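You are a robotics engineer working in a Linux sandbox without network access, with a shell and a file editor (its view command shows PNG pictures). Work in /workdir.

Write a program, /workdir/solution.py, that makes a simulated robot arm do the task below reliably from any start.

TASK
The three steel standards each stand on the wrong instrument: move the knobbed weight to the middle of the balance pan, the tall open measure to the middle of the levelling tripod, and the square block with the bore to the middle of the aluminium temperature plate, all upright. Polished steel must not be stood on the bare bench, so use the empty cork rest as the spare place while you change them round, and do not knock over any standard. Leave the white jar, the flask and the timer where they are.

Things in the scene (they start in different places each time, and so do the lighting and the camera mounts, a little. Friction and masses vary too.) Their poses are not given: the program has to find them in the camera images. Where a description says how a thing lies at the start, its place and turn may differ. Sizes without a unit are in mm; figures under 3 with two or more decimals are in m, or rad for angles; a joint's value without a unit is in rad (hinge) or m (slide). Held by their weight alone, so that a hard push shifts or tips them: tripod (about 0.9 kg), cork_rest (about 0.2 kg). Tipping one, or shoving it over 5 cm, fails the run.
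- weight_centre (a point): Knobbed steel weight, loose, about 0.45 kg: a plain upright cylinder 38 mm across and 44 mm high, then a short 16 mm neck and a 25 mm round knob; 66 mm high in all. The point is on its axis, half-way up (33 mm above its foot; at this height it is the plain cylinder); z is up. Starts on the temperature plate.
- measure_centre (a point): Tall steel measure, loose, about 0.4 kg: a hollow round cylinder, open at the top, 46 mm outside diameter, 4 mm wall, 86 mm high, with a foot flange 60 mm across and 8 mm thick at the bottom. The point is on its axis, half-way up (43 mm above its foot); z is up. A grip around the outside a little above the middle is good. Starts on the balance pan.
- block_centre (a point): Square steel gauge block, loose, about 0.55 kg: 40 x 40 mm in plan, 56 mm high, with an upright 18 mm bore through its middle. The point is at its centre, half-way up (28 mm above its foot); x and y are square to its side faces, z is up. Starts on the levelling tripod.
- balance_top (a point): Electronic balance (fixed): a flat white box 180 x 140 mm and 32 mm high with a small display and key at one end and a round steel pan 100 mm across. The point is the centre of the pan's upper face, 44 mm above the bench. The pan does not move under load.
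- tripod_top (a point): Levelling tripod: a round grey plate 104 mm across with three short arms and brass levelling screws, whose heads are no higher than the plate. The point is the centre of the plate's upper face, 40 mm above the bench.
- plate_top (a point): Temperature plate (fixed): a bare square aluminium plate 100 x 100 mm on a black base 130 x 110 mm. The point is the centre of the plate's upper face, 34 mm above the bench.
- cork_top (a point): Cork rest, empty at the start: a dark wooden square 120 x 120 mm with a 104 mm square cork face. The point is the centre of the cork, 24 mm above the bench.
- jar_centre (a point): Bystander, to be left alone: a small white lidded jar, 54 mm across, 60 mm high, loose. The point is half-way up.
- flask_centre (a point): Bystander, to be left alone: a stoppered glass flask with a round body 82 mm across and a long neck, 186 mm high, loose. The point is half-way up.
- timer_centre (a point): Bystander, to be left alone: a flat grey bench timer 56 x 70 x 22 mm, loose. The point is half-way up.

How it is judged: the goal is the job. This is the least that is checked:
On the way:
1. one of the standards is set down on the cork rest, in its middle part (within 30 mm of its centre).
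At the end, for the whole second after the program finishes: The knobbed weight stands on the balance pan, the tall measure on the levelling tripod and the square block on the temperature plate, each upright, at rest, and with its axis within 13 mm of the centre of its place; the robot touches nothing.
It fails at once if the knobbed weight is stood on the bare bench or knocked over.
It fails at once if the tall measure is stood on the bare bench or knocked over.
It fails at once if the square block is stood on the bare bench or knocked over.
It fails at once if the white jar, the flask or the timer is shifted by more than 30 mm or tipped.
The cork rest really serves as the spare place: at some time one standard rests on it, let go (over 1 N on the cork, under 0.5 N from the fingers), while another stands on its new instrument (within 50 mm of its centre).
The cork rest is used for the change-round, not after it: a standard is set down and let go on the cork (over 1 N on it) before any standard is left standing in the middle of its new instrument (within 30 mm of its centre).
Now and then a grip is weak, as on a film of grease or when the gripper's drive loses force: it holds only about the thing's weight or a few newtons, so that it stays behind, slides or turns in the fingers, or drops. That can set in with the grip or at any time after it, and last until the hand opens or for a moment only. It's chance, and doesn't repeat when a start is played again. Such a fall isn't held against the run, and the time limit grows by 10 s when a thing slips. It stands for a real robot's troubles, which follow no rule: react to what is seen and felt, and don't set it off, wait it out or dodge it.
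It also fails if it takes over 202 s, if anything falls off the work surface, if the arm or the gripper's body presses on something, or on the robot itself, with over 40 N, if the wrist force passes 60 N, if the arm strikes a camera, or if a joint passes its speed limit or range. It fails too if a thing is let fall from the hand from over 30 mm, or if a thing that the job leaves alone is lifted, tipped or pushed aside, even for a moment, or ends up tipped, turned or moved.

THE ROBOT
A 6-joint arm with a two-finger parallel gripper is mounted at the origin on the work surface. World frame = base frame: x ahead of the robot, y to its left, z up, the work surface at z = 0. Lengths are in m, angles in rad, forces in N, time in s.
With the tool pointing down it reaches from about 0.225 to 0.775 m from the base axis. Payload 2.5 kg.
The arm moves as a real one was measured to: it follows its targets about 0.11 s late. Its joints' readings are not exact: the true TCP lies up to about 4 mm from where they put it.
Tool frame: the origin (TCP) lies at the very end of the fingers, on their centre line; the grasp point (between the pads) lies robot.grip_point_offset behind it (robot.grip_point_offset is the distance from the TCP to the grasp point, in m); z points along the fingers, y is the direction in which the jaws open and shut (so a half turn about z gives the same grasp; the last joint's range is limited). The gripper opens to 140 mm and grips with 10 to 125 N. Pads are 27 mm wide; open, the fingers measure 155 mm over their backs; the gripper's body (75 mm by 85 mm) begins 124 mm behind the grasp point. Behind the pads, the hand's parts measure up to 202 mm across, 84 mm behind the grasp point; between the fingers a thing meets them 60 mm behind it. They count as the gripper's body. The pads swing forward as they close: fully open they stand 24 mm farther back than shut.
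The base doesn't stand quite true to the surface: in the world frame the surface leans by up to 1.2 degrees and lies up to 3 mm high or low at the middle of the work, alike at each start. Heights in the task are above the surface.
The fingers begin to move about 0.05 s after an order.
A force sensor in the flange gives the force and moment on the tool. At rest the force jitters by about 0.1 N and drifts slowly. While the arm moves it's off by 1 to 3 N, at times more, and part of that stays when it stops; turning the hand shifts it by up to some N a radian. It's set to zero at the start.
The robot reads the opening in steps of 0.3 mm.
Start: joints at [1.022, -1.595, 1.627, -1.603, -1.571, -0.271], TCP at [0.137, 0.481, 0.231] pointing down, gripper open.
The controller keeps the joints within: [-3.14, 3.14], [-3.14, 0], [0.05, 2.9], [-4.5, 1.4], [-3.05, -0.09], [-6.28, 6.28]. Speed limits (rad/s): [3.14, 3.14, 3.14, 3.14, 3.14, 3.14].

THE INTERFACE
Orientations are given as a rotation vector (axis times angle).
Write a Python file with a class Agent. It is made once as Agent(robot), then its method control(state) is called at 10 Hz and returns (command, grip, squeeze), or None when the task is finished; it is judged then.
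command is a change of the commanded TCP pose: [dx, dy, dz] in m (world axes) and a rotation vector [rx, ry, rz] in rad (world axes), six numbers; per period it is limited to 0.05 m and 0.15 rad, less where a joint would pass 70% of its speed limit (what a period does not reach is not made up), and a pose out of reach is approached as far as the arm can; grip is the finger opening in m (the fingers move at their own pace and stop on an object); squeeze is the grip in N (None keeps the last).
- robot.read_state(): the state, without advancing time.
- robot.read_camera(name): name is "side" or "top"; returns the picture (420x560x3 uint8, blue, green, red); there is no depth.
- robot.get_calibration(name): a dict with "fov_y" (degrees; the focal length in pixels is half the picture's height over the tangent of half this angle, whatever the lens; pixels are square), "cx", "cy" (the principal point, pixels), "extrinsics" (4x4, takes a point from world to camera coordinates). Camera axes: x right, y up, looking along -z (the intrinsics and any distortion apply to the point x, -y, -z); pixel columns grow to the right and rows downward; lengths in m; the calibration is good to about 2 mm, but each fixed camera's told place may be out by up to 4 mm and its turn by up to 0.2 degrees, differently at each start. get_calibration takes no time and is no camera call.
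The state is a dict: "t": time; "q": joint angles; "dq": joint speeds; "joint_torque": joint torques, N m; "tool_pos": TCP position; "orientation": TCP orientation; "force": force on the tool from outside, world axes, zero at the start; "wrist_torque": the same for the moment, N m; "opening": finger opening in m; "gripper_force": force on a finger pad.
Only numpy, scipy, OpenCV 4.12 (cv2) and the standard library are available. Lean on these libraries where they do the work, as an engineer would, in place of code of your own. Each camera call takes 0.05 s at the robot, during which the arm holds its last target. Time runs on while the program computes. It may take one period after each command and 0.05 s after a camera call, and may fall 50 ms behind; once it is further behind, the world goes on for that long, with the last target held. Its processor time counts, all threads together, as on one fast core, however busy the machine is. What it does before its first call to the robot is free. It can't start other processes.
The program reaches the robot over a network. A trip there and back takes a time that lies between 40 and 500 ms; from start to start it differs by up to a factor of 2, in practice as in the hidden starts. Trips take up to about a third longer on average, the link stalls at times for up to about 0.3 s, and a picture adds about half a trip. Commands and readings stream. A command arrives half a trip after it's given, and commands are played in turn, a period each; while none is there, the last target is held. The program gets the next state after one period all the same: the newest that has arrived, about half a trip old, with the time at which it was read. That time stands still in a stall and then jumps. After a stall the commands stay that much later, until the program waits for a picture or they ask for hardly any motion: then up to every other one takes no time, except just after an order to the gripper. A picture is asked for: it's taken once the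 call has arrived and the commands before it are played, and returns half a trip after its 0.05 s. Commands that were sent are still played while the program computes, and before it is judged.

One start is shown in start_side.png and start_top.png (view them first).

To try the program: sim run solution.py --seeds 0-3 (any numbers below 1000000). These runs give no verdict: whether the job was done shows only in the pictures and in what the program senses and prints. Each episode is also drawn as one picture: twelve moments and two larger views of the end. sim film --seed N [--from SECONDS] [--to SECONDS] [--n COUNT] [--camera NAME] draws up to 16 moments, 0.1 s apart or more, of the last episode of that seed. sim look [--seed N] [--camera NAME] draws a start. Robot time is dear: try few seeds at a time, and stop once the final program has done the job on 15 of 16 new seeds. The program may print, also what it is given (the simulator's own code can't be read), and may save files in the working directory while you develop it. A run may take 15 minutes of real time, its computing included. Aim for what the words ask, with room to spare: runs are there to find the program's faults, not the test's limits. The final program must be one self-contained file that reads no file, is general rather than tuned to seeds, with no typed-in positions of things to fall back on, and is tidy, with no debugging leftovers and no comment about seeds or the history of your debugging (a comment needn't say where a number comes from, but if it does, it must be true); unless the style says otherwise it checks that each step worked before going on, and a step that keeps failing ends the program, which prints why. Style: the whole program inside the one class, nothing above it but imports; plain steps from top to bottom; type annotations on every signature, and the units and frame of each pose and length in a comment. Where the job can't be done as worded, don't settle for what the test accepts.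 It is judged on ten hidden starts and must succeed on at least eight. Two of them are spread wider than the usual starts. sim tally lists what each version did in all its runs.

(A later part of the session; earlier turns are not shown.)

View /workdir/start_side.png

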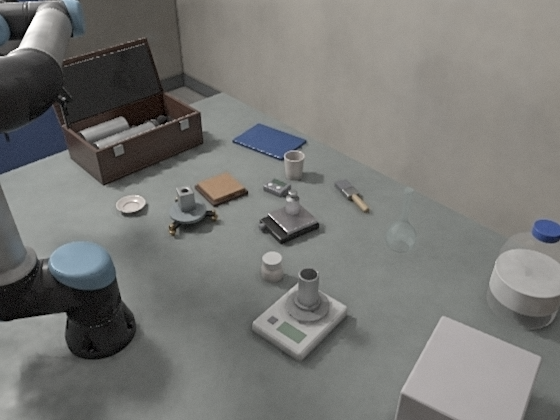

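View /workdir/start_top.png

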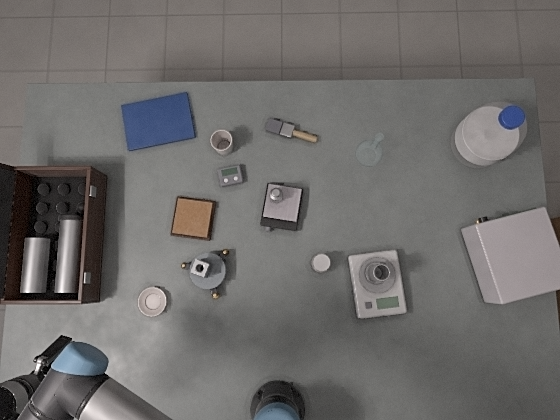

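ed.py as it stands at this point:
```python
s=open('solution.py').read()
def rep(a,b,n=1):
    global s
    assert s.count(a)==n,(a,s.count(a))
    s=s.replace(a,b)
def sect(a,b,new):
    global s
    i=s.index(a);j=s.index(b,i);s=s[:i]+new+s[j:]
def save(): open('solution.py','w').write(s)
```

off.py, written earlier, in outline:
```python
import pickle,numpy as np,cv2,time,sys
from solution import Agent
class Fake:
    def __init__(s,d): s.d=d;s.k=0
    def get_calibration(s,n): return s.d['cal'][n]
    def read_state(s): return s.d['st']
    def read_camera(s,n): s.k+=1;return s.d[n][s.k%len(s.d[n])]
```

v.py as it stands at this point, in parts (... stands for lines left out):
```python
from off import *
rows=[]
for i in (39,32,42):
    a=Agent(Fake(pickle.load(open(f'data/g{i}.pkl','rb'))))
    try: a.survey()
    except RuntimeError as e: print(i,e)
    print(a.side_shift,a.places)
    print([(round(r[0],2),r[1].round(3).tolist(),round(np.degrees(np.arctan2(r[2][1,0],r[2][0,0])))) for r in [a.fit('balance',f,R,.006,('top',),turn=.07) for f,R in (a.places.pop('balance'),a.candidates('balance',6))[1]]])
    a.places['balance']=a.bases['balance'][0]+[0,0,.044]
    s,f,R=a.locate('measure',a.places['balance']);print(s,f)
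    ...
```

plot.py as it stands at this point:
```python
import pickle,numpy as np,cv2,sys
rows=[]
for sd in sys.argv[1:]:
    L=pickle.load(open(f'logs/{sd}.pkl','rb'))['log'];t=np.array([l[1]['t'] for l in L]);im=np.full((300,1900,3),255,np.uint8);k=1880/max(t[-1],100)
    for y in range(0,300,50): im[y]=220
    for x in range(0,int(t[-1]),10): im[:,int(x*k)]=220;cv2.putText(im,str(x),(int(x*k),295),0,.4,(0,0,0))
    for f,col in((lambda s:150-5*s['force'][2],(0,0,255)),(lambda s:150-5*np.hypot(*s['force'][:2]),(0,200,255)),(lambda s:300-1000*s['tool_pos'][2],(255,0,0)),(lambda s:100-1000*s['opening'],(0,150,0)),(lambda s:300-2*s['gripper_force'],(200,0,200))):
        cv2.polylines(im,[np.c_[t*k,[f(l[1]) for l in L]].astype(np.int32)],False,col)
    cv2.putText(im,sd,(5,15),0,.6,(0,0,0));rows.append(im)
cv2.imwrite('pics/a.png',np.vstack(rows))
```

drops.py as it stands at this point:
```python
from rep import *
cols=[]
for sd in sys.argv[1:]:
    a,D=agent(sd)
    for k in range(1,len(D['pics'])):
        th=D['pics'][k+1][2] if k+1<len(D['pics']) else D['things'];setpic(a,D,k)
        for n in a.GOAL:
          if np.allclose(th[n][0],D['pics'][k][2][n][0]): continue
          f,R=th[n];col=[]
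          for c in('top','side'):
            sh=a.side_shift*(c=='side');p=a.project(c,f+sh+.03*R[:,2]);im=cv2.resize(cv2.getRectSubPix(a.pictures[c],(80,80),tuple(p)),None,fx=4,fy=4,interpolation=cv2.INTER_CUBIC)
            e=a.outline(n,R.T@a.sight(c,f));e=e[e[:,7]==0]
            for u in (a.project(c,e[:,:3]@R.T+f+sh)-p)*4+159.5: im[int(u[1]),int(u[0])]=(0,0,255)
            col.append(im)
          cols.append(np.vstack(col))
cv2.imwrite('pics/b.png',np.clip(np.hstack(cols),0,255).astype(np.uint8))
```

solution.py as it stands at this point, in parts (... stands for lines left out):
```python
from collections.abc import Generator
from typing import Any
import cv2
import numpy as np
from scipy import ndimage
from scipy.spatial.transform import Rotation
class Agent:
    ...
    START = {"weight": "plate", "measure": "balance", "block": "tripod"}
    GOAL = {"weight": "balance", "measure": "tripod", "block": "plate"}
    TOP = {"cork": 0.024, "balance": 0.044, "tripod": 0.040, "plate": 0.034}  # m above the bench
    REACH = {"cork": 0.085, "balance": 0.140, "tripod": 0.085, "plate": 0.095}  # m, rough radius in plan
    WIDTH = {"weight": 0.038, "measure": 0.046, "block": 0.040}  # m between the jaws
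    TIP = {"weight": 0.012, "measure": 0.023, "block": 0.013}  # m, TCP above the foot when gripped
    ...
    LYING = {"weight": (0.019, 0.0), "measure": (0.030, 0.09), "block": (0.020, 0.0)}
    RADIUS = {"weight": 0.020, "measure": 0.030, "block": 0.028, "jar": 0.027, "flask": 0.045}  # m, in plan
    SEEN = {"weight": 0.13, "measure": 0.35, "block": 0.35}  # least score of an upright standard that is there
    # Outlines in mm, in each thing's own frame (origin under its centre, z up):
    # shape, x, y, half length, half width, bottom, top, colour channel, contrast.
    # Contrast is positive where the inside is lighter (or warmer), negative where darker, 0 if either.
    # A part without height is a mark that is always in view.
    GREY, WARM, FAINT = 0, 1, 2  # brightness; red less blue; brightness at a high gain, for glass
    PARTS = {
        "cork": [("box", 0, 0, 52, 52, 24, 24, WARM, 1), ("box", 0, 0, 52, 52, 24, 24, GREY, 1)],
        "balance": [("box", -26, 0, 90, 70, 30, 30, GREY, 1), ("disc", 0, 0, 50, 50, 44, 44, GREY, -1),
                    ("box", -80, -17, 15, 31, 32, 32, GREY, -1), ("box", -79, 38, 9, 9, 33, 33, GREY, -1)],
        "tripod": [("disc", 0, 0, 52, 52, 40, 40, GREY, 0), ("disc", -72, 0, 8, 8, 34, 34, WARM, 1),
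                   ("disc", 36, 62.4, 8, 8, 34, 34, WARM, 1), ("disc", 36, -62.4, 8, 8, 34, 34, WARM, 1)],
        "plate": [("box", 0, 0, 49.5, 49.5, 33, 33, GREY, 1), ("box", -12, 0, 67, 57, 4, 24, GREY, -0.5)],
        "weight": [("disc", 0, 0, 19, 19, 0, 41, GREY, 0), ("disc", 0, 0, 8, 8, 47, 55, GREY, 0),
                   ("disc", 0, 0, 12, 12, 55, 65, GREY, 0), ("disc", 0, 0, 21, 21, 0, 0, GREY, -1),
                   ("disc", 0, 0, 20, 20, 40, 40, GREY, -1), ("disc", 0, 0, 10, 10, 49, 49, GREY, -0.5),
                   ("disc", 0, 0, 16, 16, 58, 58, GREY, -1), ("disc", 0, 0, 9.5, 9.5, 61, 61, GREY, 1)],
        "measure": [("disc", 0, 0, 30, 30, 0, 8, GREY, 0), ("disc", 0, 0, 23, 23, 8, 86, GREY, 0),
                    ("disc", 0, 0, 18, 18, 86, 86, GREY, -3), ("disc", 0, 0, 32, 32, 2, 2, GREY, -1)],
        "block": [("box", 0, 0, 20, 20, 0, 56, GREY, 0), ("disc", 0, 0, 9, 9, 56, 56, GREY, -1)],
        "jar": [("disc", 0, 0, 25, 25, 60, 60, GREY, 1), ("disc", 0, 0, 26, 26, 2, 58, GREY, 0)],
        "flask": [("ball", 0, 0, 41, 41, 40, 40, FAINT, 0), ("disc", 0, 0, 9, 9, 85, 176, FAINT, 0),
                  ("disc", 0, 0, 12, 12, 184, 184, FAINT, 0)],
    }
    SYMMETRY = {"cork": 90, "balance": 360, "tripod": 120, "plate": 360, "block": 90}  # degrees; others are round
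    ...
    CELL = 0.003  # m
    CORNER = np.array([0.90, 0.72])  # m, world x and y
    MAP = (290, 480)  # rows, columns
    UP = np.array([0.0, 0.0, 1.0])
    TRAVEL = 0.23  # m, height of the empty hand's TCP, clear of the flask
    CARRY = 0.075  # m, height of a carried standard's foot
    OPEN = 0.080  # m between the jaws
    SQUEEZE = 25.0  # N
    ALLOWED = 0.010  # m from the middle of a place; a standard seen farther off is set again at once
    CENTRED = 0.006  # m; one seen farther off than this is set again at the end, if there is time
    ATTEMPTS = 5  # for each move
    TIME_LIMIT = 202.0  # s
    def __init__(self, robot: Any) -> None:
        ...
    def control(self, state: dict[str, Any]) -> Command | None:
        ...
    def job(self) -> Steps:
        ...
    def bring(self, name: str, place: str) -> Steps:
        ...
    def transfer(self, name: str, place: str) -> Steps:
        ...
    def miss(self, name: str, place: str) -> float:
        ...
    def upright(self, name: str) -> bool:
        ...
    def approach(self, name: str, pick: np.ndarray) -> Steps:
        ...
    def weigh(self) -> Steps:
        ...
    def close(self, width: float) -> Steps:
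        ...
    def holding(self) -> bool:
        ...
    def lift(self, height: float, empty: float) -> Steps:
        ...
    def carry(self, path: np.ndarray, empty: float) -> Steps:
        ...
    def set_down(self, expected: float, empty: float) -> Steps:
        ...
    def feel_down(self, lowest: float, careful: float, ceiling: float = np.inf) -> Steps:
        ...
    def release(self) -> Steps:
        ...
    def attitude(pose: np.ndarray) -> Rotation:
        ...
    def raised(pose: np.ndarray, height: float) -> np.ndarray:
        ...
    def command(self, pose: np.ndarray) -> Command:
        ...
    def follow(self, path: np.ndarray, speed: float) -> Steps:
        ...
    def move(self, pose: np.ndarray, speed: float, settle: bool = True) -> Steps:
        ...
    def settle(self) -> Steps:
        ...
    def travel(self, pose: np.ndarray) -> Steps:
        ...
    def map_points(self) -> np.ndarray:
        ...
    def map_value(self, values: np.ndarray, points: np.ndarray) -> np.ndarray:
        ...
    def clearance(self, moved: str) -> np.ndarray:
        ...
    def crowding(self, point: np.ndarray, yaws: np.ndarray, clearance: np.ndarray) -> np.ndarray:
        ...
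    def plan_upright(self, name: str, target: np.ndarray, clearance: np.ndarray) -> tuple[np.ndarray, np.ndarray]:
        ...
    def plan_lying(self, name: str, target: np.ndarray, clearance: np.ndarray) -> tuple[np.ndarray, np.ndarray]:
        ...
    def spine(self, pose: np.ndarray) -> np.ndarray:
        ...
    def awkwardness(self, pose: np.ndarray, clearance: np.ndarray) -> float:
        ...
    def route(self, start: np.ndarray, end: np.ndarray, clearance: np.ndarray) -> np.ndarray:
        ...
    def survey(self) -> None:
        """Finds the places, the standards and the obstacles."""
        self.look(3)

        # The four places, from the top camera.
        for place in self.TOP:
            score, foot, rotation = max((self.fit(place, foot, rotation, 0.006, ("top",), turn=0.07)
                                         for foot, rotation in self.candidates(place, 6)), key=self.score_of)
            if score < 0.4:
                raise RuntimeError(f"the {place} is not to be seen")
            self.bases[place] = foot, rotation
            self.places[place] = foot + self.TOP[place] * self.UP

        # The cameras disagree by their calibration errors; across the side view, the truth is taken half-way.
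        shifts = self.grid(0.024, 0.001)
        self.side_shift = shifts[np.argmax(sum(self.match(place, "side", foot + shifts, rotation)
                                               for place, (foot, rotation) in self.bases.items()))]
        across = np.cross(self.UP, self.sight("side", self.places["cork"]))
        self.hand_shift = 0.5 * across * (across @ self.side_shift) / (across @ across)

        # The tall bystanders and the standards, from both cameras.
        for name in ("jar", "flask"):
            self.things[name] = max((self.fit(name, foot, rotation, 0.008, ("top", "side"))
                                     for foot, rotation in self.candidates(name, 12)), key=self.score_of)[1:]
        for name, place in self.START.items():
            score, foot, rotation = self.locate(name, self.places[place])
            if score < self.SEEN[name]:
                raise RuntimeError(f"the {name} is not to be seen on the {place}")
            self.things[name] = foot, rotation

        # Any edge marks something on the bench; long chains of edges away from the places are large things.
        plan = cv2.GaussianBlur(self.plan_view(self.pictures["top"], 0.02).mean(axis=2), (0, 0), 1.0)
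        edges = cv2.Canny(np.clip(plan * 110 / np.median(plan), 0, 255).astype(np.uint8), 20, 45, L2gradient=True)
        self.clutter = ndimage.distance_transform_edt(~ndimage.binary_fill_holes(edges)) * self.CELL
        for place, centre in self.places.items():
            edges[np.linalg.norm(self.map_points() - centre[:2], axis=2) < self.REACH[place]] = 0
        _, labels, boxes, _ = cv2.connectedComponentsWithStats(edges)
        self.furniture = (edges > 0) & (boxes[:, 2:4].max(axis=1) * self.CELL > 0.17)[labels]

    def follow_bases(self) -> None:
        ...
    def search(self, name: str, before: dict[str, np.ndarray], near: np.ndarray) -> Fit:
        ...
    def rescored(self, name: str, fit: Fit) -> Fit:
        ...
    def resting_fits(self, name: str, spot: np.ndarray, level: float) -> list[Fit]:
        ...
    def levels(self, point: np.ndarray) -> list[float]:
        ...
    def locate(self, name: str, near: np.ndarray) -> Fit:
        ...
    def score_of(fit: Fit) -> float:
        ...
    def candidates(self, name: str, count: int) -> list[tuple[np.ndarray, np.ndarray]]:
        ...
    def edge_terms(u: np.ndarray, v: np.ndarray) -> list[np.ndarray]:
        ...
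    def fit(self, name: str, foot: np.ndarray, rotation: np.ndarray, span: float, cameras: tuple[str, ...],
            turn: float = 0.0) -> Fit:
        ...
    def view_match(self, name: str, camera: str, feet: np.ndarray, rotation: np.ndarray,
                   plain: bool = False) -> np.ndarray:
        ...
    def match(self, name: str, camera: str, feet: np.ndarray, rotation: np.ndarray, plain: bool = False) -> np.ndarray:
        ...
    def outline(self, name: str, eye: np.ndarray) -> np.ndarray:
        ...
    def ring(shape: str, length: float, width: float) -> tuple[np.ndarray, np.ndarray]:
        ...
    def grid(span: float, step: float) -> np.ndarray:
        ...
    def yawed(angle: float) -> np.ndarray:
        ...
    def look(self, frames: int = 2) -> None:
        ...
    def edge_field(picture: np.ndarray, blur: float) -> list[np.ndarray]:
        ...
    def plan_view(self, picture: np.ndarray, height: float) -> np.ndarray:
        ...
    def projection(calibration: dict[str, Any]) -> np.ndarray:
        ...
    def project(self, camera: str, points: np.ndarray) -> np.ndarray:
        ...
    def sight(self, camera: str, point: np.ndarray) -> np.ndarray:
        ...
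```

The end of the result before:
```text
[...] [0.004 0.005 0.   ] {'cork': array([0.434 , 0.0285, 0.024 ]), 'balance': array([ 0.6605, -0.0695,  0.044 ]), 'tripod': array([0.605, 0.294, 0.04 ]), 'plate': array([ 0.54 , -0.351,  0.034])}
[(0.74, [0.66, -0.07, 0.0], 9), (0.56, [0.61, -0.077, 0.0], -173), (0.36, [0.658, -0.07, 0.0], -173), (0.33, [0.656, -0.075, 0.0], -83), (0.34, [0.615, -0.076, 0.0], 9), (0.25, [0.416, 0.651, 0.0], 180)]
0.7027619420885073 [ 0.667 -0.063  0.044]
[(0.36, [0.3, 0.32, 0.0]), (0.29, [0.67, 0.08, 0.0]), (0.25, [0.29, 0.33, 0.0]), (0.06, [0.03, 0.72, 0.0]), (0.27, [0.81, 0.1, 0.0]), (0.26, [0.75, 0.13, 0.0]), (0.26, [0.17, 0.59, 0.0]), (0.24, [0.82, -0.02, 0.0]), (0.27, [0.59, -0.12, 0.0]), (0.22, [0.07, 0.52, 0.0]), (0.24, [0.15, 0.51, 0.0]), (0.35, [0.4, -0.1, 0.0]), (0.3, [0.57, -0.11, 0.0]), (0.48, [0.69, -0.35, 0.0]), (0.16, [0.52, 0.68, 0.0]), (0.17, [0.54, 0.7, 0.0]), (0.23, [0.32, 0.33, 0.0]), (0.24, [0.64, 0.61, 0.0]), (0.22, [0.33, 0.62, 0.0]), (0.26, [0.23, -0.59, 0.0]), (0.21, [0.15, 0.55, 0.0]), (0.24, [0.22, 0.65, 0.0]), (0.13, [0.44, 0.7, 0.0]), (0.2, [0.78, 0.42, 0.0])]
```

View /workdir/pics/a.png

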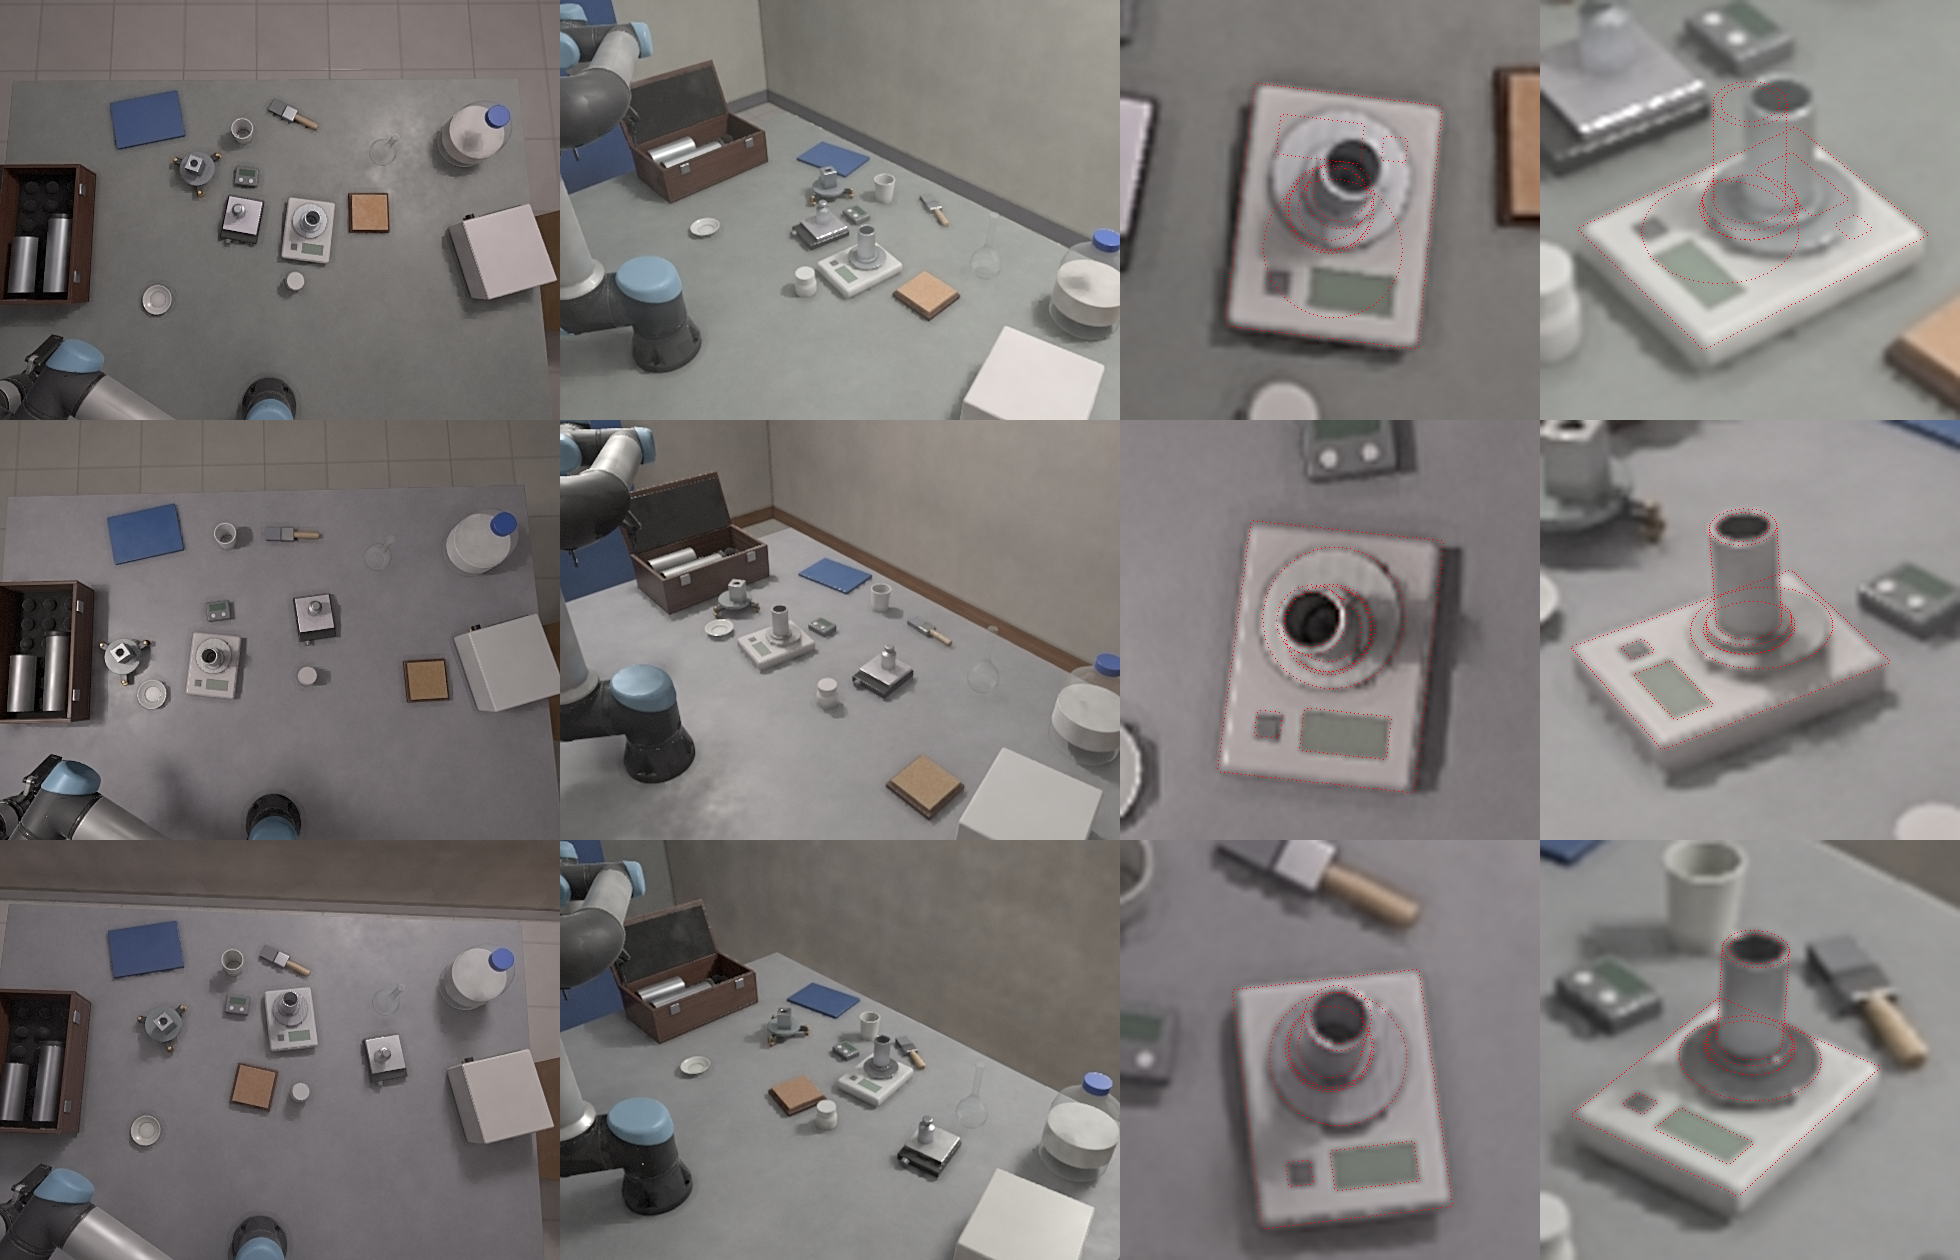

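```bash
cd /workdir; python3 - <<'E'
from ed import *
rep('("disc", 0, 0, 50, 50, 44, 44, GREY, -1)','("disc", 0, 0, 50, 50, 44, 44, GREY, 0)')
rep('32, 32, GREY, -1), ("box", -79, 38, 9, 9, 33, 33, GREY, -1)','32, 32, GREY, -2), ("box", -79, 38, 9, 9, 33, 33, GREY, -2)')
rep("self.candidates(name, 12)","self.candidates(name, 40)")
save()
E
cat > v.py <<'E'
from off import *
for i in range(48):
    a=Agent(Fake(pickle.load(open(f'data/g{i}.pkl','rb'))))
    try: a.survey()
    except RuntimeError as e: print(i,e);continue
    full=dict(a.places);a.places={};m=[]
    for p in a.TOP:
        r=[a.fit(p,f,R,.006,('top',),turn=.07) for f,R in a.candidates(p,6)];a.places[p]=full[p]
        m.append('%.2f/%.2f'%(max(x[0] for x in r),max([0]+[x[0] for x in r if np.linalg.norm(x[1]-a.bases[p][0])>.008])))
    o=['%.2f/%2.0f'%(a.locate(n,a.places[p])[0],1e3*a.miss(n,p)) for n,p in a.START.items()]
    print(i,*m,'|',*o,'|',a.things['flask'][0][:2].round(2),a.things['jar'][0][:2].round(2),(a.side_shift[:2]*1e3).round())
E
python3 v.py
```

```text
0 0.95/0.53 1.16/0.70 0.72/0.27 0.58/0.23 | 0.39/ 8 0.68/ 3 0.71/11 | [ 0.77 -0.31] [ 0.37 -0.07] [-9. -4.]
1 0.99/0.39 1.06/0.60 0.81/0.34 0.62/0.16 | 0.28/ 4 0.77/ 8 0.77/13 | [ 0.7  -0.31] [ 0.37 -0.13] [  1. -13.]
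2 0.97/0.43 1.20/0.71 0.80/0.30 0.61/0.22 | 0.34/16 0.68/ 7 0.73/ 5 | [ 0.76 -0.29] [ 0.37 -0.11] [0. 7.]
3 0.94/0.41 1.10/0.65 0.64/0.34 0.62/0.37 | 0.44/10 0.80/ 4 0.72/ 5 | [ 0.72 -0.28] [ 0.27 -0.16] [-2. -1.]
4 0.94/0.46 1.17/0.65 0.75/0.28 0.65/0.15 | 0.35/ 8 0.78/ 6 0.58/16 | [ 0.75 -0.3 ] [ 0.4  -0.13] [0. 0.]
5 0.99/0.45 1.14/0.65 0.70/0.30 0.62/0.38 | 0.26/ 2 0.64/ 7 0.71/ 8 | [ 0.76 -0.32] [ 0.4 -0.1] [1. 2.]
6 0.94/0.39 1.15/0.61 0.69/0.30 0.61/0.20 | 0.37/10 0.63/ 5 0.66/16 | [ 0.78 -0.28] [ 0.4  -0.12] [4. 4.]
7 0.92/0.42 1.08/0.64 0.75/0.31 0.60/0.39 | 0.39/ 6 0.84/ 8 0.76/12 | [ 0.75 -0.33] [ 0.38 -0.09] [-1.  6.]
8 0.95/0.40 1.14/0.66 0.73/0.29 0.59/0.21 | 0.25/15 0.62/ 3 0.67/ 1 | [ 0.75 -0.28] [ 0.38 -0.17] [-3. -5.]
9 0.98/0.45 1.06/0.64 0.76/0.35 0.59/0.22 | 0.23/16 0.72/11 0.69/ 5 | [ 0.74 -0.3 ] [ 0.39 -0.1 ] [-10.   1.]
10 0.97/0.45 1.19/0.67 0.79/0.29 0.66/0.13 | 0.36/ 9 0.69/ 8 0.75/ 7 | [ 0.7  -0.31] [ 0.39 -0.13] [-1.  6.]
11 0.93/0.42 1.11/0.66 0.68/0.34 0.55/0.20 | 0.24/14 0.65/ 1 0.68/12 | [ 0.75 -0.3 ] [ 0.37 -0.16] [7. 4.]
12 0.99/0.45 1.13/0.62 0.73/0.30 0.54/0.31 | 0.35/16 0.71/ 9 0.74/ 4 | [ 0.7  -0.27] [ 0.39 -0.14] [-8.  3.]
13 0.92/0.42 1.03/0.62 0.77/0.34 0.63/0.38 | 0.35/16 0.72/ 7 0.74/15 | [ 0.77 -0.3 ] [ 0.33 -0.12] [-7. -1.]
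14 0.98/0.43 1.07/0.58 0.70/0.34 0.65/0.38 | 0.35/ 9 0.80/ 1 0.71/ 9 | [ 0.75 -0.32] [ 0.43 -0.12] [ 0. -5.]
15 0.96/0.43 1.09/0.62 0.73/0.33 0.55/0.32 | 0.36/17 0.70/ 7 0.73/10 | [ 0.71 -0.34] [ 0.37 -0.1 ] [-3. -6.]
16 0.93/0.40 1.20/0.61 0.73/0.28 0.60/0.20 | 0.20/ 9 0.60/ 3 0.70/ 9 | [ 0.72 -0.31] [ 0.4  -0.11] [2. 2.]
17 0.96/0.40 1.01/0.57 0.78/0.27 0.63/0.24 | 0.31/ 8 0.67/ 2 0.76/ 4 | [ 0.73 -0.31] [ 0.4 -0.1] [ 4. -4.]
18 0.95/0.39 1.14/0.63 0.84/0.33 0.60/0.19 | 0.26/ 7 0.77/ 8 0.73/11 | [ 0.77 -0.33] [ 0.35 -0.16] [2. 4.]
19 0.95/0.40 1.09/0.56 0.72/0.29 0.64/0.37 | 0.34/11 0.83/ 4 0.67/14 | [ 0.72 -0.28] [ 0.37 -0.11] [ 2. -1.]
20 0.95/0.48 1.16/0.62 0.76/0.31 0.61/0.20 | 0.23/ 5 0.50/ 5 0.70/12 | [ 0.74 -0.27] [ 0.43 -0.1 ] [-1.  1.]
21 0.97/0.46 1.03/0.57 0.70/0.32 0.59/0.32 | 0.37/ 6 0.78/ 8 0.75/11 | [ 0.75 -0.27] [ 0.4  -0.09] [-9. -9.]
22 0.97/0.43 1.06/0.64 0.92/0.31 0.62/0.40 | 0.37/15 0.72/ 8 0.73/ 7 | [ 0.79 -0.3 ] [ 0.42 -0.1 ] [-1.  3.]
23 0.95/0.44 1.08/0.61 0.69/0.28 0.59/0.38 | 0.27/ 9 0.70/ 6 0.71/10 | [ 0.78 -0.32] [ 0.38 -0.08] [-9.  0.]
24 0.98/0.44 1.12/0.54 0.75/0.32 0.57/0.19 | 0.28/ 4 0.76/ 7 0.68/ 7 | [ 0.75 -0.32] [ 0.37 -0.1 ] [  0. -13.]
25 0.96/0.44 1.05/0.64 0.84/0.32 0.56/0.38 | 0.34/ 4 0.71/ 3 0.69/10 | [ 0.72 -0.3 ] [ 0.35 -0.09] [8. 2.]
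26 0.95/0.40 1.15/0.64 0.73/0.27 0.63/0.21 | 0.39/12 0.69/ 8 0.69/11 | [ 0.8  -0.25] [ 0.43 -0.09] [3. 1.]
27 0.97/0.45 1.05/0.59 0.86/0.28 0.57/0.21 | 0.31/12 0.70/ 7 0.68/ 4 | [ 0.73 -0.28] [ 0.38 -0.11] [-9.  0.]
28 0.95/0.38 1.09/0.59 0.70/0.30 0.58/0.34 | 0.27/10 0.64/ 7 0.77/13 | [ 0.72 -0.28] [ 0.42 -0.09] [ 0. -3.]
29 0.96/0.49 1.03/0.53 0.65/0.28 0.60/0.41 | 0.38/ 9 0.81/ 2 0.72/10 | [ 0.74 -0.27] [ 0.36 -0.08] [-2. -3.]
30 0.94/0.41 1.09/0.61 0.80/0.29 0.56/0.27 | 0.36/13 0.65/13 0.74/10 | [ 0.71 -0.31] [ 0.41 -0.12] [ 1. -2.]
31 0.97/0.41 1.13/0.68 0.78/0.29 0.60/0.36 | 0.26/12 0.59/ 1 0.68/13 | [ 0.76 -0.32] [ 0.39 -0.13] [-14.  -3.]
32 0.94/0.45 1.02/0.40 0.73/0.36 0.63/0.14 | 0.38/ 9 0.83/ 8 0.71/12 | [ 0.74 -0.32] [ 0.4 -0.1] [ 5. -2.]
33 0.95/0.43 1.11/0.60 0.87/0.31 0.62/0.39 | 0.35/16 0.75/ 7 0.79/17 | [ 0.75 -0.33] [ 0.38 -0.09] [-5. -6.]
34 0.96/0.41 1.10/0.61 0.68/0.33 0.56/0.37 | 0.35/10 0.66/ 2 0.73/13 | [ 0.74 -0.28] [ 0.38 -0.13] [1. 1.]
35 0.97/0.40 1.17/0.67 0.83/0.26 0.61/0.21 | 0.30/18 0.59/ 3 0.56/10 | [ 0.76 -0.3 ] [ 0.39 -0.15] [-10. -11.]
36 0.93/0.41 1.11/0.65 0.86/0.32 0.58/0.38 | 0.33/ 6 0.84/ 7 0.65/14 | [ 0.72 -0.26] [ 0.42 -0.08] [4. 5.]
37 0.97/0.43 1.22/0.71 0.81/0.28 0.62/0.18 | 0.38/14 0.65/ 7 0.67/ 5 | [ 0.74 -0.3 ] [ 0.37 -0.07] [-4.  3.]
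38 0.96/0.43 1.01/0.57 0.86/0.26 0.56/0.35 | 0.25/15 0.79/ 5 0.71/14 | [ 0.71 -0.34] [ 0.39 -0.16] [2. 3.]
39 0.99/0.46 1.17/0.59 0.78/0.30 0.61/0.41 | 0.30/14 0.78/ 5 0.68/ 1 | [ 0.72 -0.35] [ 0.34 -0.08] [-2. -3.]
40 0.95/0.42 1.01/0.57 0.68/0.34 0.61/0.42 | 0.32/11 0.66/ 3 0.74/17 | [ 0.72 -0.28] [ 0.42 -0.16] [13.  5.]
41 0.96/0.46 1.04/0.66 0.73/0.30 0.63/0.34 | 0.35/21 0.76/ 5 0.65/11 | [ 0.76 -0.28] [ 0.43 -0.13] [ 4. -7.]
42 0.95/0.52 1.05/0.61 0.69/0.30 0.54/0.20 | 0.35/19 0.70/ 9 0.75/13 | [ 0.69 -0.35] [ 0.42 -0.1 ] [4. 5.]
43 0.93/0.45 1.24/0.75 0.78/0.29 0.64/0.35 | 0.40/11 0.67/ 8 0.64/10 | [ 0.73 -0.32] [ 0.41 -0.1 ] [ 6. -8.]
44 0.95/0.40 1.05/0.55 0.71/0.30 0.55/0.39 | 0.44/17 0.80/ 8 0.72/ 9 | [ 0.74 -0.28] [ 0.39 -0.11] [-4. -4.]
45 0.96/0.43 1.04/0.59 0.59/0.32 0.61/0.20 | 0.37/ 7 0.80/ 8 0.69/ 5 | [ 0.76 -0.3 ] [ 0.39 -0.14] [-8.  7.]
46 0.95/0.43 1.23/0.59 0.65/0.32 0.63/0.20 | 0.41/ 5 0.51/ 9 0.65/14 | [ 0.74 -0.29] [ 0.43 -0.12] [-2.  4.]
47 1.01/0.49 1.05/0.56 0.76/0.32 0.62/0.35 | 0.36/17 0.74/ 7 0.72/10 | [ 0.76 -0.26] [ 0.4 -0.1] [-7. -5.]
```

```bash
cd /workdir; md5sum solution.py; sim run solution.py --seeds 200-203; sim run solution.py --seeds 204-207
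```

```text
ba9aedb9e39de648b2ff52d451a76991  solution.py
seed 200: ran (113.72 s, 10.27 s of it while the program computed)
  peaks (forces smoothed over 0.04 s; joint_speed as a share of its limit): {'wrist_N': 23.2, 'joint_speed': 0.27}
  printed:
    The weight stands 2.1 mm from the middle of the balance.
    The measure stands 0.7 mm from the middle of the tripod.
    The block stands 2.8 mm from the middle of the plate.
seed 201: ran (120.0 s, 10.73 s of it while the program computed)
  peaks (forces smoothed over 0.04 s; joint_speed as a share of its limit): {'wrist_N': 14.31, 'joint_speed': 0.24}
  printed:
    The weight stands 1.1 mm from the middle of the balance.
    The measure stands 1.1 mm from the middle of the tripod.
    The block stands 1.0 mm from the middle of the plate.
seed 202: ran (110.49 s, 15.79 s of it while the program computed)
  peaks (forces smoothed over 0.04 s; joint_speed as a share of its limit): {'wrist_N': 22.99, 'joint_speed': 0.25}
  printed:
    The weight stands 0.7 mm from the middle of the balance.
    The measure stands 1.0 mm from the middle of the tripod.
    The block stands 1.0 mm from the middle of the plate.
seed 203: ran (111.49 s, 10.36 s of it while the program computed)
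  peaks (forces smoothed over 0.04 s; joint_speed as a share of its limit): {'wrist_N': 18.03, 'joint_speed': 0.28}
  printed:
    The weight stands 1.8 mm from the middle of the balance.
    The measure stands 2.5 mm from the middle of the tripod.
    The block stands 2.1 mm from the middle of the plate.
seed 200 drawn, picture: /workdir/pics/film_75_200.png
seed 201 drawn, picture: /workdir/pics/film_75_201.png
seed 202 drawn, picture: /workdir/pics/film_75_202.png
seed 203 drawn, picture: /workdir/pics/film_75_203.png
4 run
seed 204: ran (128.43 s, 10.78 s of it while the program computed)
  peaks (forces smoothed over 0.04 s; joint_speed as a share of its limit): {'wrist_N': 20.23, 'joint_speed': 0.25}
  printed:
    The weight stands 3.2 mm from the middle of the balance.
    The measure stands 0.0 mm from the middle of the tripod.
    The block stands 2.2 mm from the middle of the plate.
seed 205: ran (122.97 s, 11.69 s of it while the program computed)
  peaks (forces smoothed over 0.04 s; joint_speed as a share of its limit): {'wrist_N': 22.47, 'joint_speed': 0.26}
  printed:
    The weight stands 1.4 mm from the middle of the balance.
    The measure stands 0.5 mm from the middle of the tripod.
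    The block stands 0.0 mm from the middle of the plate.
seed 206: ran (115.05 s, 12.07 s of it while the program computed)
  peaks (forces smoothed over 0.04 s; joint_speed as a share of its limit): {'wrist_N': 14.9, 'joint_speed': 0.25}
  printed:
    The weight stands 1.4 mm from the middle of the balance.
    The measure stands 1.1 mm from the middle of the tripod.
    The block stands 1.1 mm from the middle of the plate.
seed 207: ran (120.03 s, 11.84 s of it while the program computed)
  peaks (forces smoothed over 0.04 s; joint_speed as a share of its limit): {'wrist_N': 16.51, 'joint_speed': 0.23}
  printed:
    The weight stands 1.6 mm from the middle of the balance.
    The measure stands 3.6 mm from the middle of the tripod.
    The block stands 2.5 mm from the middle of the plate.
seed 204 drawn, picture: /workdir/pics/film_79_204.png
seed 205 drawn, picture: /workdir/pics/film_79_205.png
seed 206 drawn, picture: /workdir/pics/film_79_206.png
seed 207 drawn, picture: /workdir/pics/film_79_207.png
4 run
```

```bash
cd /workdir; sim run solution.py --seeds 208-211; sim run solution.py --seeds 212-215
```

```text
seed 208: ran (127.34 s, 11.66 s of it while the program computed)
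  peaks (forces smoothed over 0.04 s; joint_speed as a share of its limit): {'wrist_N': 19.15, 'joint_speed': 0.26}
  printed:
    The weight does not hang in the hand.
    The weight stands 3.6 mm from the middle of the balance.
    The measure stands 2.2 mm from the middle of the tripod.
    The block stands 4.3 mm from the middle of the plate.
seed 209: ran (123.87 s, 15.15 s of it while the program computed)
  peaks (forces smoothed over 0.04 s; joint_speed as a share of its limit): {'wrist_N': 20.23, 'joint_speed': 0.24}
  printed:
    The weight stands 2.7 mm from the middle of the balance.
    The measure stands 0.5 mm from the middle of the tripod.
    The block stands 1.4 mm from the middle of the plate.
seed 210: ran (122.17 s, 10.69 s of it while the program computed)
  peaks (forces smoothed over 0.04 s; joint_speed as a share of its limit): {'wrist_N': 19.09, 'joint_speed': 0.24}
  printed:
    The weight stands 1.8 mm from the middle of the balance.
    The measure stands 1.5 mm from the middle of the tripod.
    The block stands 5.3 mm from the middle of the plate.
seed 211: ran (127.29 s, 11.16 s of it while the program computed)
  peaks (forces smoothed over 0.04 s; joint_speed as a share of its limit): {'wrist_N': 22.48, 'joint_speed': 0.24}
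  printed:
    The weight stands 1.1 mm from the middle of the balance.
    The measure stands 1.6 mm from the middle of the tripod.
    The block stands 1.5 mm from the middle of the plate.
seed 208 drawn, picture: /workdir/pics/film_83_208.png
seed 209 drawn, picture: /workdir/pics/film_83_209.png
seed 210 drawn, picture: /workdir/pics/film_83_210.png
seed 211 drawn, picture: /workdir/pics/film_83_211.png
4 run
seed 212: ran (122.21 s, 11.13 s of it while the program computed)
  peaks (forces smoothed over 0.04 s; joint_speed as a share of its limit): {'wrist_N': 18.58, 'joint_speed': 0.27}
  printed:
    The weight stands 0.5 mm from the middle of the balance.
    The measure stands 2.1 mm from the middle of the tripod.
    The block stands 1.6 mm from the middle of the plate.
seed 213: ran (112.86 s, 9.86 s of it while the program computed)
  peaks (forces smoothed over 0.04 s; joint_speed as a share of its limit): {'wrist_N': 16.1, 'joint_speed': 0.25}
  printed:
    The weight stands 2.2 mm from the middle of the balance.
    The measure stands 1.1 mm from the middle of the tripod.
    The block stands 2.5 mm from the middle of the plate.
seed 214: ran (120.57 s, 10.14 s of it while the program computed)
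  peaks (forces smoothed over 0.04 s; joint_speed as a share of its limit): {'wrist_N': 15.58, 'joint_speed': 0.24}
  printed:
    The weight stands 1.0 mm from the middle of the balance.
    The measure stands 1.6 mm from the middle of the tripod.
    The block stands 3.0 mm from the middle of the plate.
seed 215: ran (120.14 s, 11.38 s of it while the program computed)
  peaks (forces smoothed over 0.04 s; joint_speed as a share of its limit): {'wrist_N': 18.12, 'joint_speed': 0.23}
  printed:
    The weight stands 1.1 mm from the middle of the balance.
    The measure stands 2.2 mm from the middle of the tripod.
    The block stands 4.0 mm from the middle of the plate.
seed 212 drawn, picture: /workdir/pics/film_87_212.png
seed 213 drawn, picture: /workdir/pics/film_87_213.png
seed 214 drawn, picture: /workdir/pics/film_87_214.png
seed 215 drawn, picture: /workdir/pics/film_87_215.png
4 run
```

```bash
cd /workdir; python3 - <<'E'
import cv2,glob,numpy as np
A=[];B=[]
for s in range(200,216):
    im=cv2.imread(glob.glob(f'pics/film_*_{s}.png')[0]);t=im[675+100:675+340,70:530].copy();cv2.putText(t,str(s),(3,18),0,.6,(0,255,255),2);A.append(t)
    a=im[:225,:300].astype(float);b=im[450:675,900:1200].astype(float);d=np.clip(abs(a-b).mean(2,keepdims=True)*8-40,0,255)*[0,0,1]
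    B.append(cv2.resize(np.clip(b*.7+d,0,255).astype(np.uint8)[55:205,55:275],(460,314)))
g=lambda L:np.vstack([np.hstack(L[j:j+4]) for j in range(0,16,4)])
cv2.imwrite('pics/a.png',g(A));cv2.imwrite('pics/b.png',g(B))
E
sim tally | tail -12; md5sum solution.py; python3 - <<'E'
import ast
t=ast.parse(open('/workdir/solution.py').read());print([type(n).__name__ for n in t.body])
print([f.name for f in ast.walk(t) if isinstance(f,ast.FunctionDef) and (f.returns is None or any(a.annotation is None and a.arg!='self' for a in f.args.args))])
E
grep -n "print(\|open(\|seed" solution.py
```

View /workdir/pics/a.png

View /workdir/pics/b.png

```text
version 15, dev_9.py: 1 runs, on seeds 9; peak wrist force 4 N, highest fall 5 mm, largest shift of a thing to be left alone 0 mm
version 16, dev_10.py: 1 runs, on seeds 10; peak wrist force 8 N, highest fall 18 mm, largest shift of a thing to be left alone 0 mm
version 17, dev_9.py: 1 runs, on seeds 9; peak wrist force 13 N, highest fall 5 mm, largest shift of a thing to be left alone 0 mm
version 18, dev_10.py: 1 runs, on seeds 10; peak wrist force 9 N, highest fall 14 mm, largest shift of a thing to be left alone 0 mm
version 19, dev_13.py: 1 runs, on seeds 13; peak wrist force 38 N, highest fall 0 mm, largest shift of a thing to be left alone 15 mm
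version 20, dev_100.py: 1 runs, on seeds 100; peak wrist force 21 N, highest fall 0 mm, largest shift of a thing to be left alone 0 mm
version 21, dev_101.py: 1 runs, on seeds 101; peak wrist force 22 N, highest fall 0 mm, largest shift of a thing to be left alone 0 mm
version 22, dev_102.py: 1 runs, on seeds 102; peak wrist force 20 N, highest fall 0 mm, largest shift of a thing to be left alone 0 mm
version 23, dev_103.py: 1 runs, on seeds 103; peak wrist force 20 N, highest fall 0 mm, largest shift of a thing to be left alone 0 mm
version 24, dev_14.py: 1 runs, on seeds 14; peak wrist force 20 N, highest fall 42 mm, largest shift of a thing to be left alone 0 mm
version 25, dev_15.py: 1 runs, on seeds 15; peak wrist force 20 N, highest fall 48 mm, largest shift of a thing to be left alone 0 mm
version 26, solution.py as it stands: 16 runs, on seeds 200-215; peak wrist force 23 N, highest fall 0 mm, largest shift of a thing to be left alone 0 mm
ba9aedb9e39de648b2ff52d451a76991  solution.py
['ImportFrom', 'ImportFrom', 'Import', 'Import', 'ImportFrom', 'ImportFrom', 'ClassDef']
[]
97:            print(f"Stopped: {error}")
124:            print(f"The {name} stands {1000 * self.miss(name, place):.1f} mm from the middle of the {place}.")
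157:            print(f"The fingers met something on the way down to the {name}.")
162:            print(f"The grip on the {name} is not sound.")
168:                print(f"The {name} does not hang in the hand.")
175:            print(f"The {name} slipped on the way.")
181:            print(f"The {name} was not felt to land on the {place}.")
```

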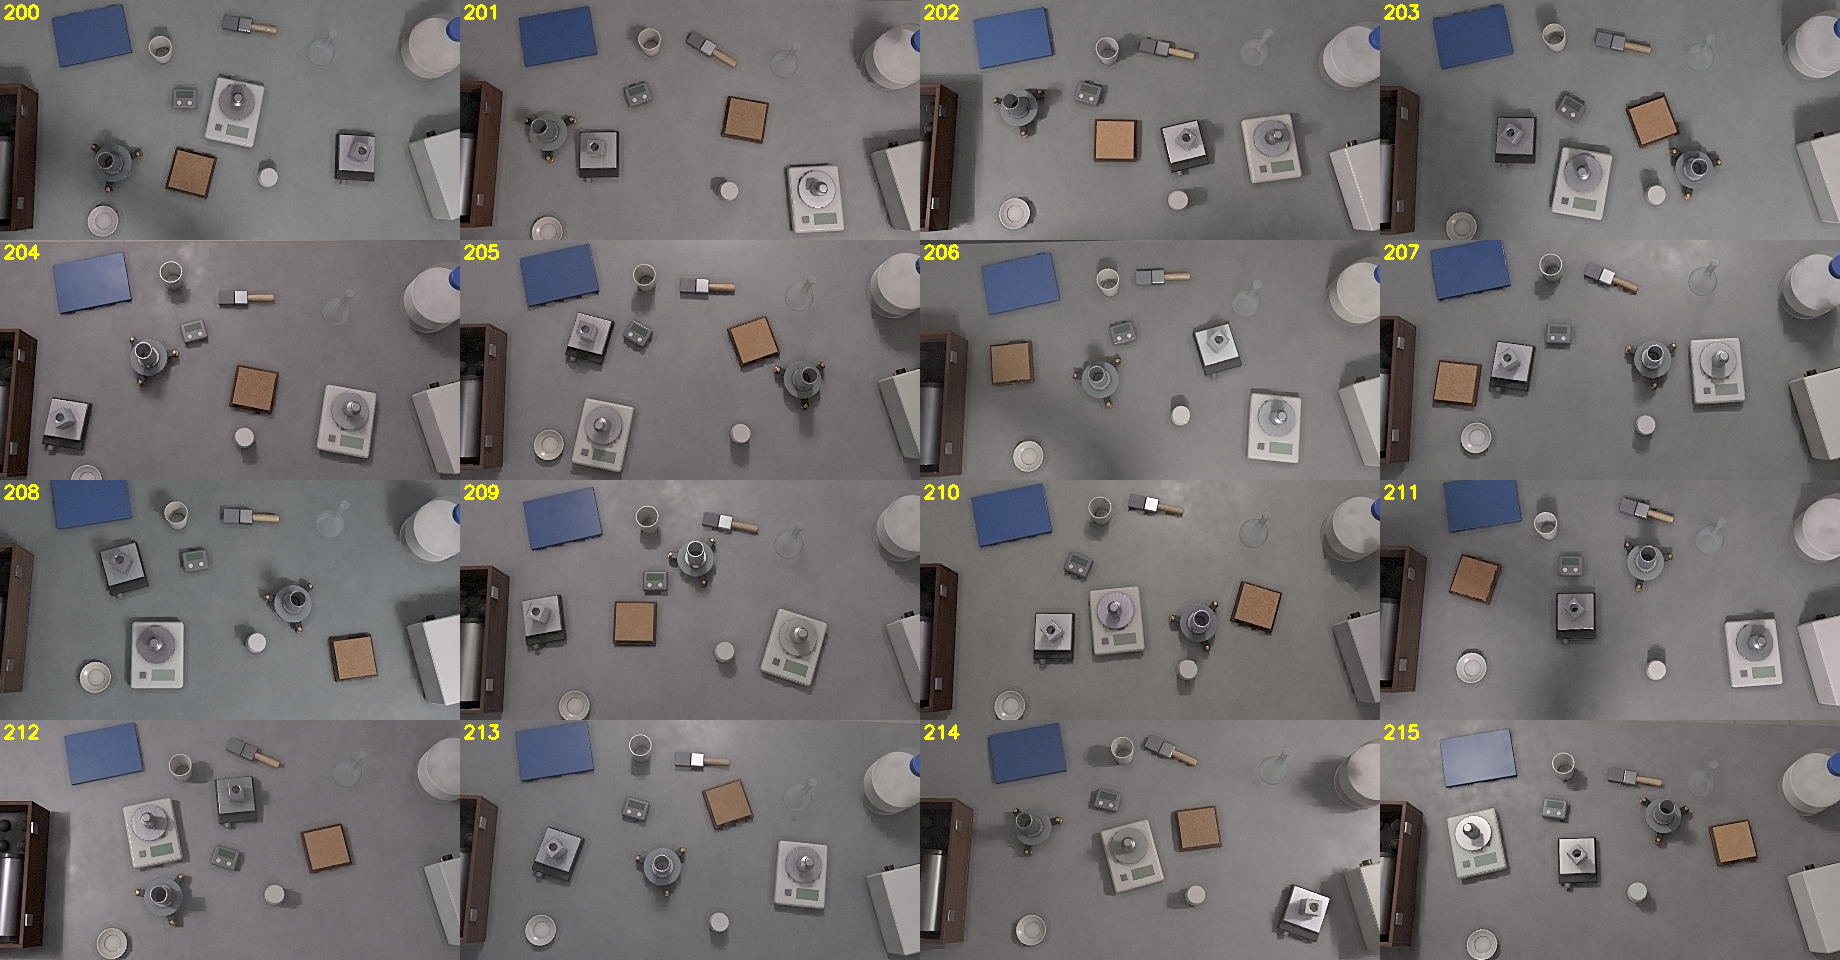

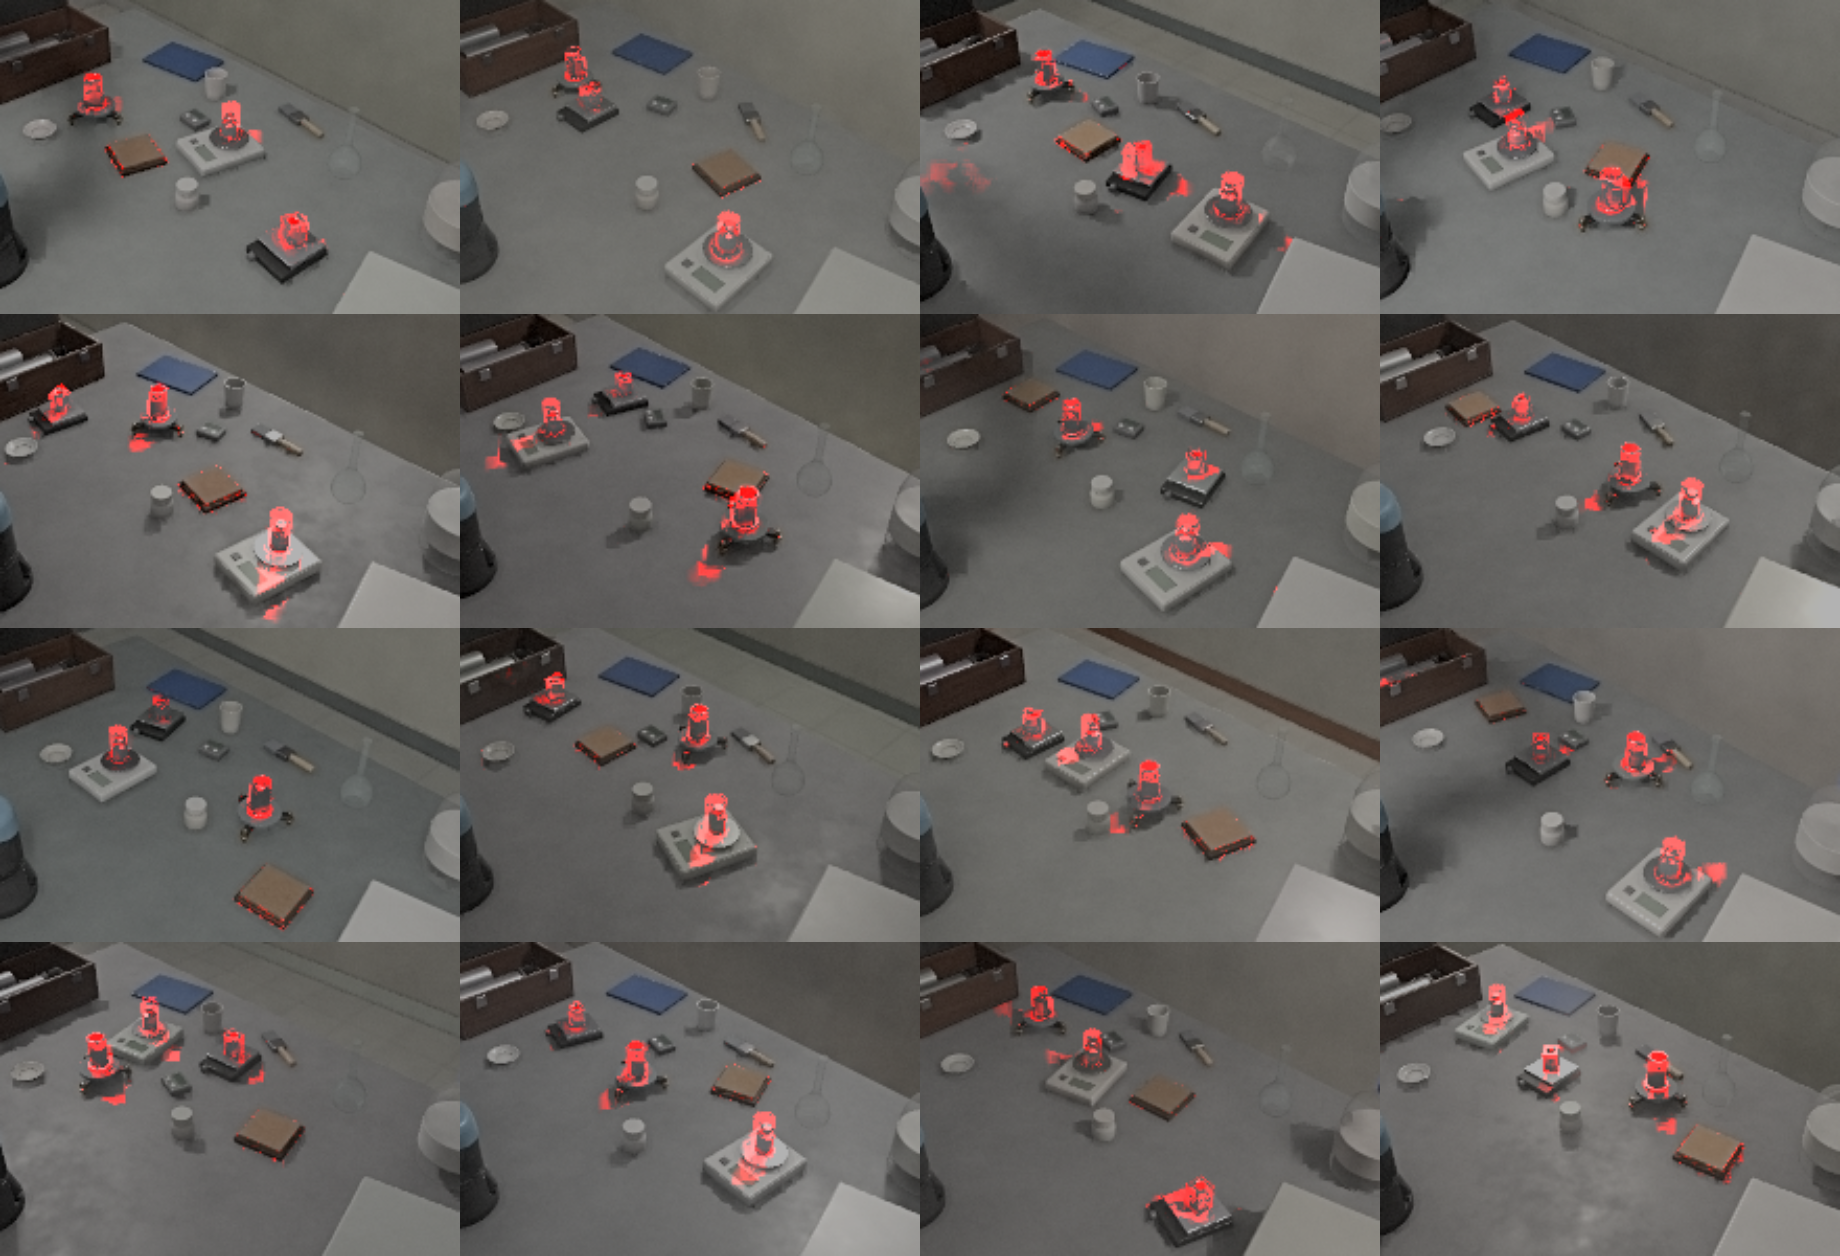

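```bash
cd /workdir; sim tally | cut -c1-200 | head -18; mkdir -p dev; mv $(ls *.py *.txt *.sh *.pkl | grep -v '^solution.py$') data logs dev/; rm -rf __pycache__; ls
```

```text
versions 1-14: 60 runs
version 15, dev_9.py: 1 runs, on seeds 9; peak wrist force 4 N, highest fall 5 mm, largest shift of a thing to be left alone 0 mm
version 16, dev_10.py: 1 runs, on seeds 10; peak wrist force 8 N, highest fall 18 mm, largest shift of a thing to be left alone 0 mm
version 17, dev_9.py: 1 runs, on seeds 9; peak wrist force 13 N, highest fall 5 mm, largest shift of a thing to be left alone 0 mm
version 18, dev_10.py: 1 runs, on seeds 10; peak wrist force 9 N, highest fall 14 mm, largest shift of a thing to be left alone 0 mm
version 19, dev_13.py: 1 runs, on seeds 13; peak wrist force 38 N, highest fall 0 mm, largest shift of a thing to be left alone 15 mm
version 20, dev_100.py: 1 runs, on seeds 100; peak wrist force 21 N, highest fall 0 mm, largest shift of a thing to be left alone 0 mm
version 21, dev_101.py: 1 runs, on seeds 101; peak wrist force 22 N, highest fall 0 mm, largest shift of a thing to be left alone 0 mm
version 22, dev_102.py: 1 runs, on seeds 102; peak wrist force 20 N, highest fall 0 mm, largest shift of a thing to be left alone 0 mm
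version 23, dev_103.py: 1 runs, on seeds 103; peak wrist force 20 N, highest fall 0 mm, largest shift of a thing to be left alone 0 mm
version 24, dev_14.py: 1 runs, on seeds 14; peak wrist force 20 N, highest fall 42 mm, largest shift of a thing to be left alone 0 mm
version 25, dev_15.py: 1 runs, on seeds 15; peak wrist force 20 N, highest fall 48 mm, largest shift of a thing to be left alone 0 mm
version 26, solution.py as it stands: 16 runs, on seeds 200-215; peak wrist force 23 N, highest fall 0 mm, largest shift of a thing to be left alone 0 mm
dev
pics
solution.py
start_side.png
start_top.png
```

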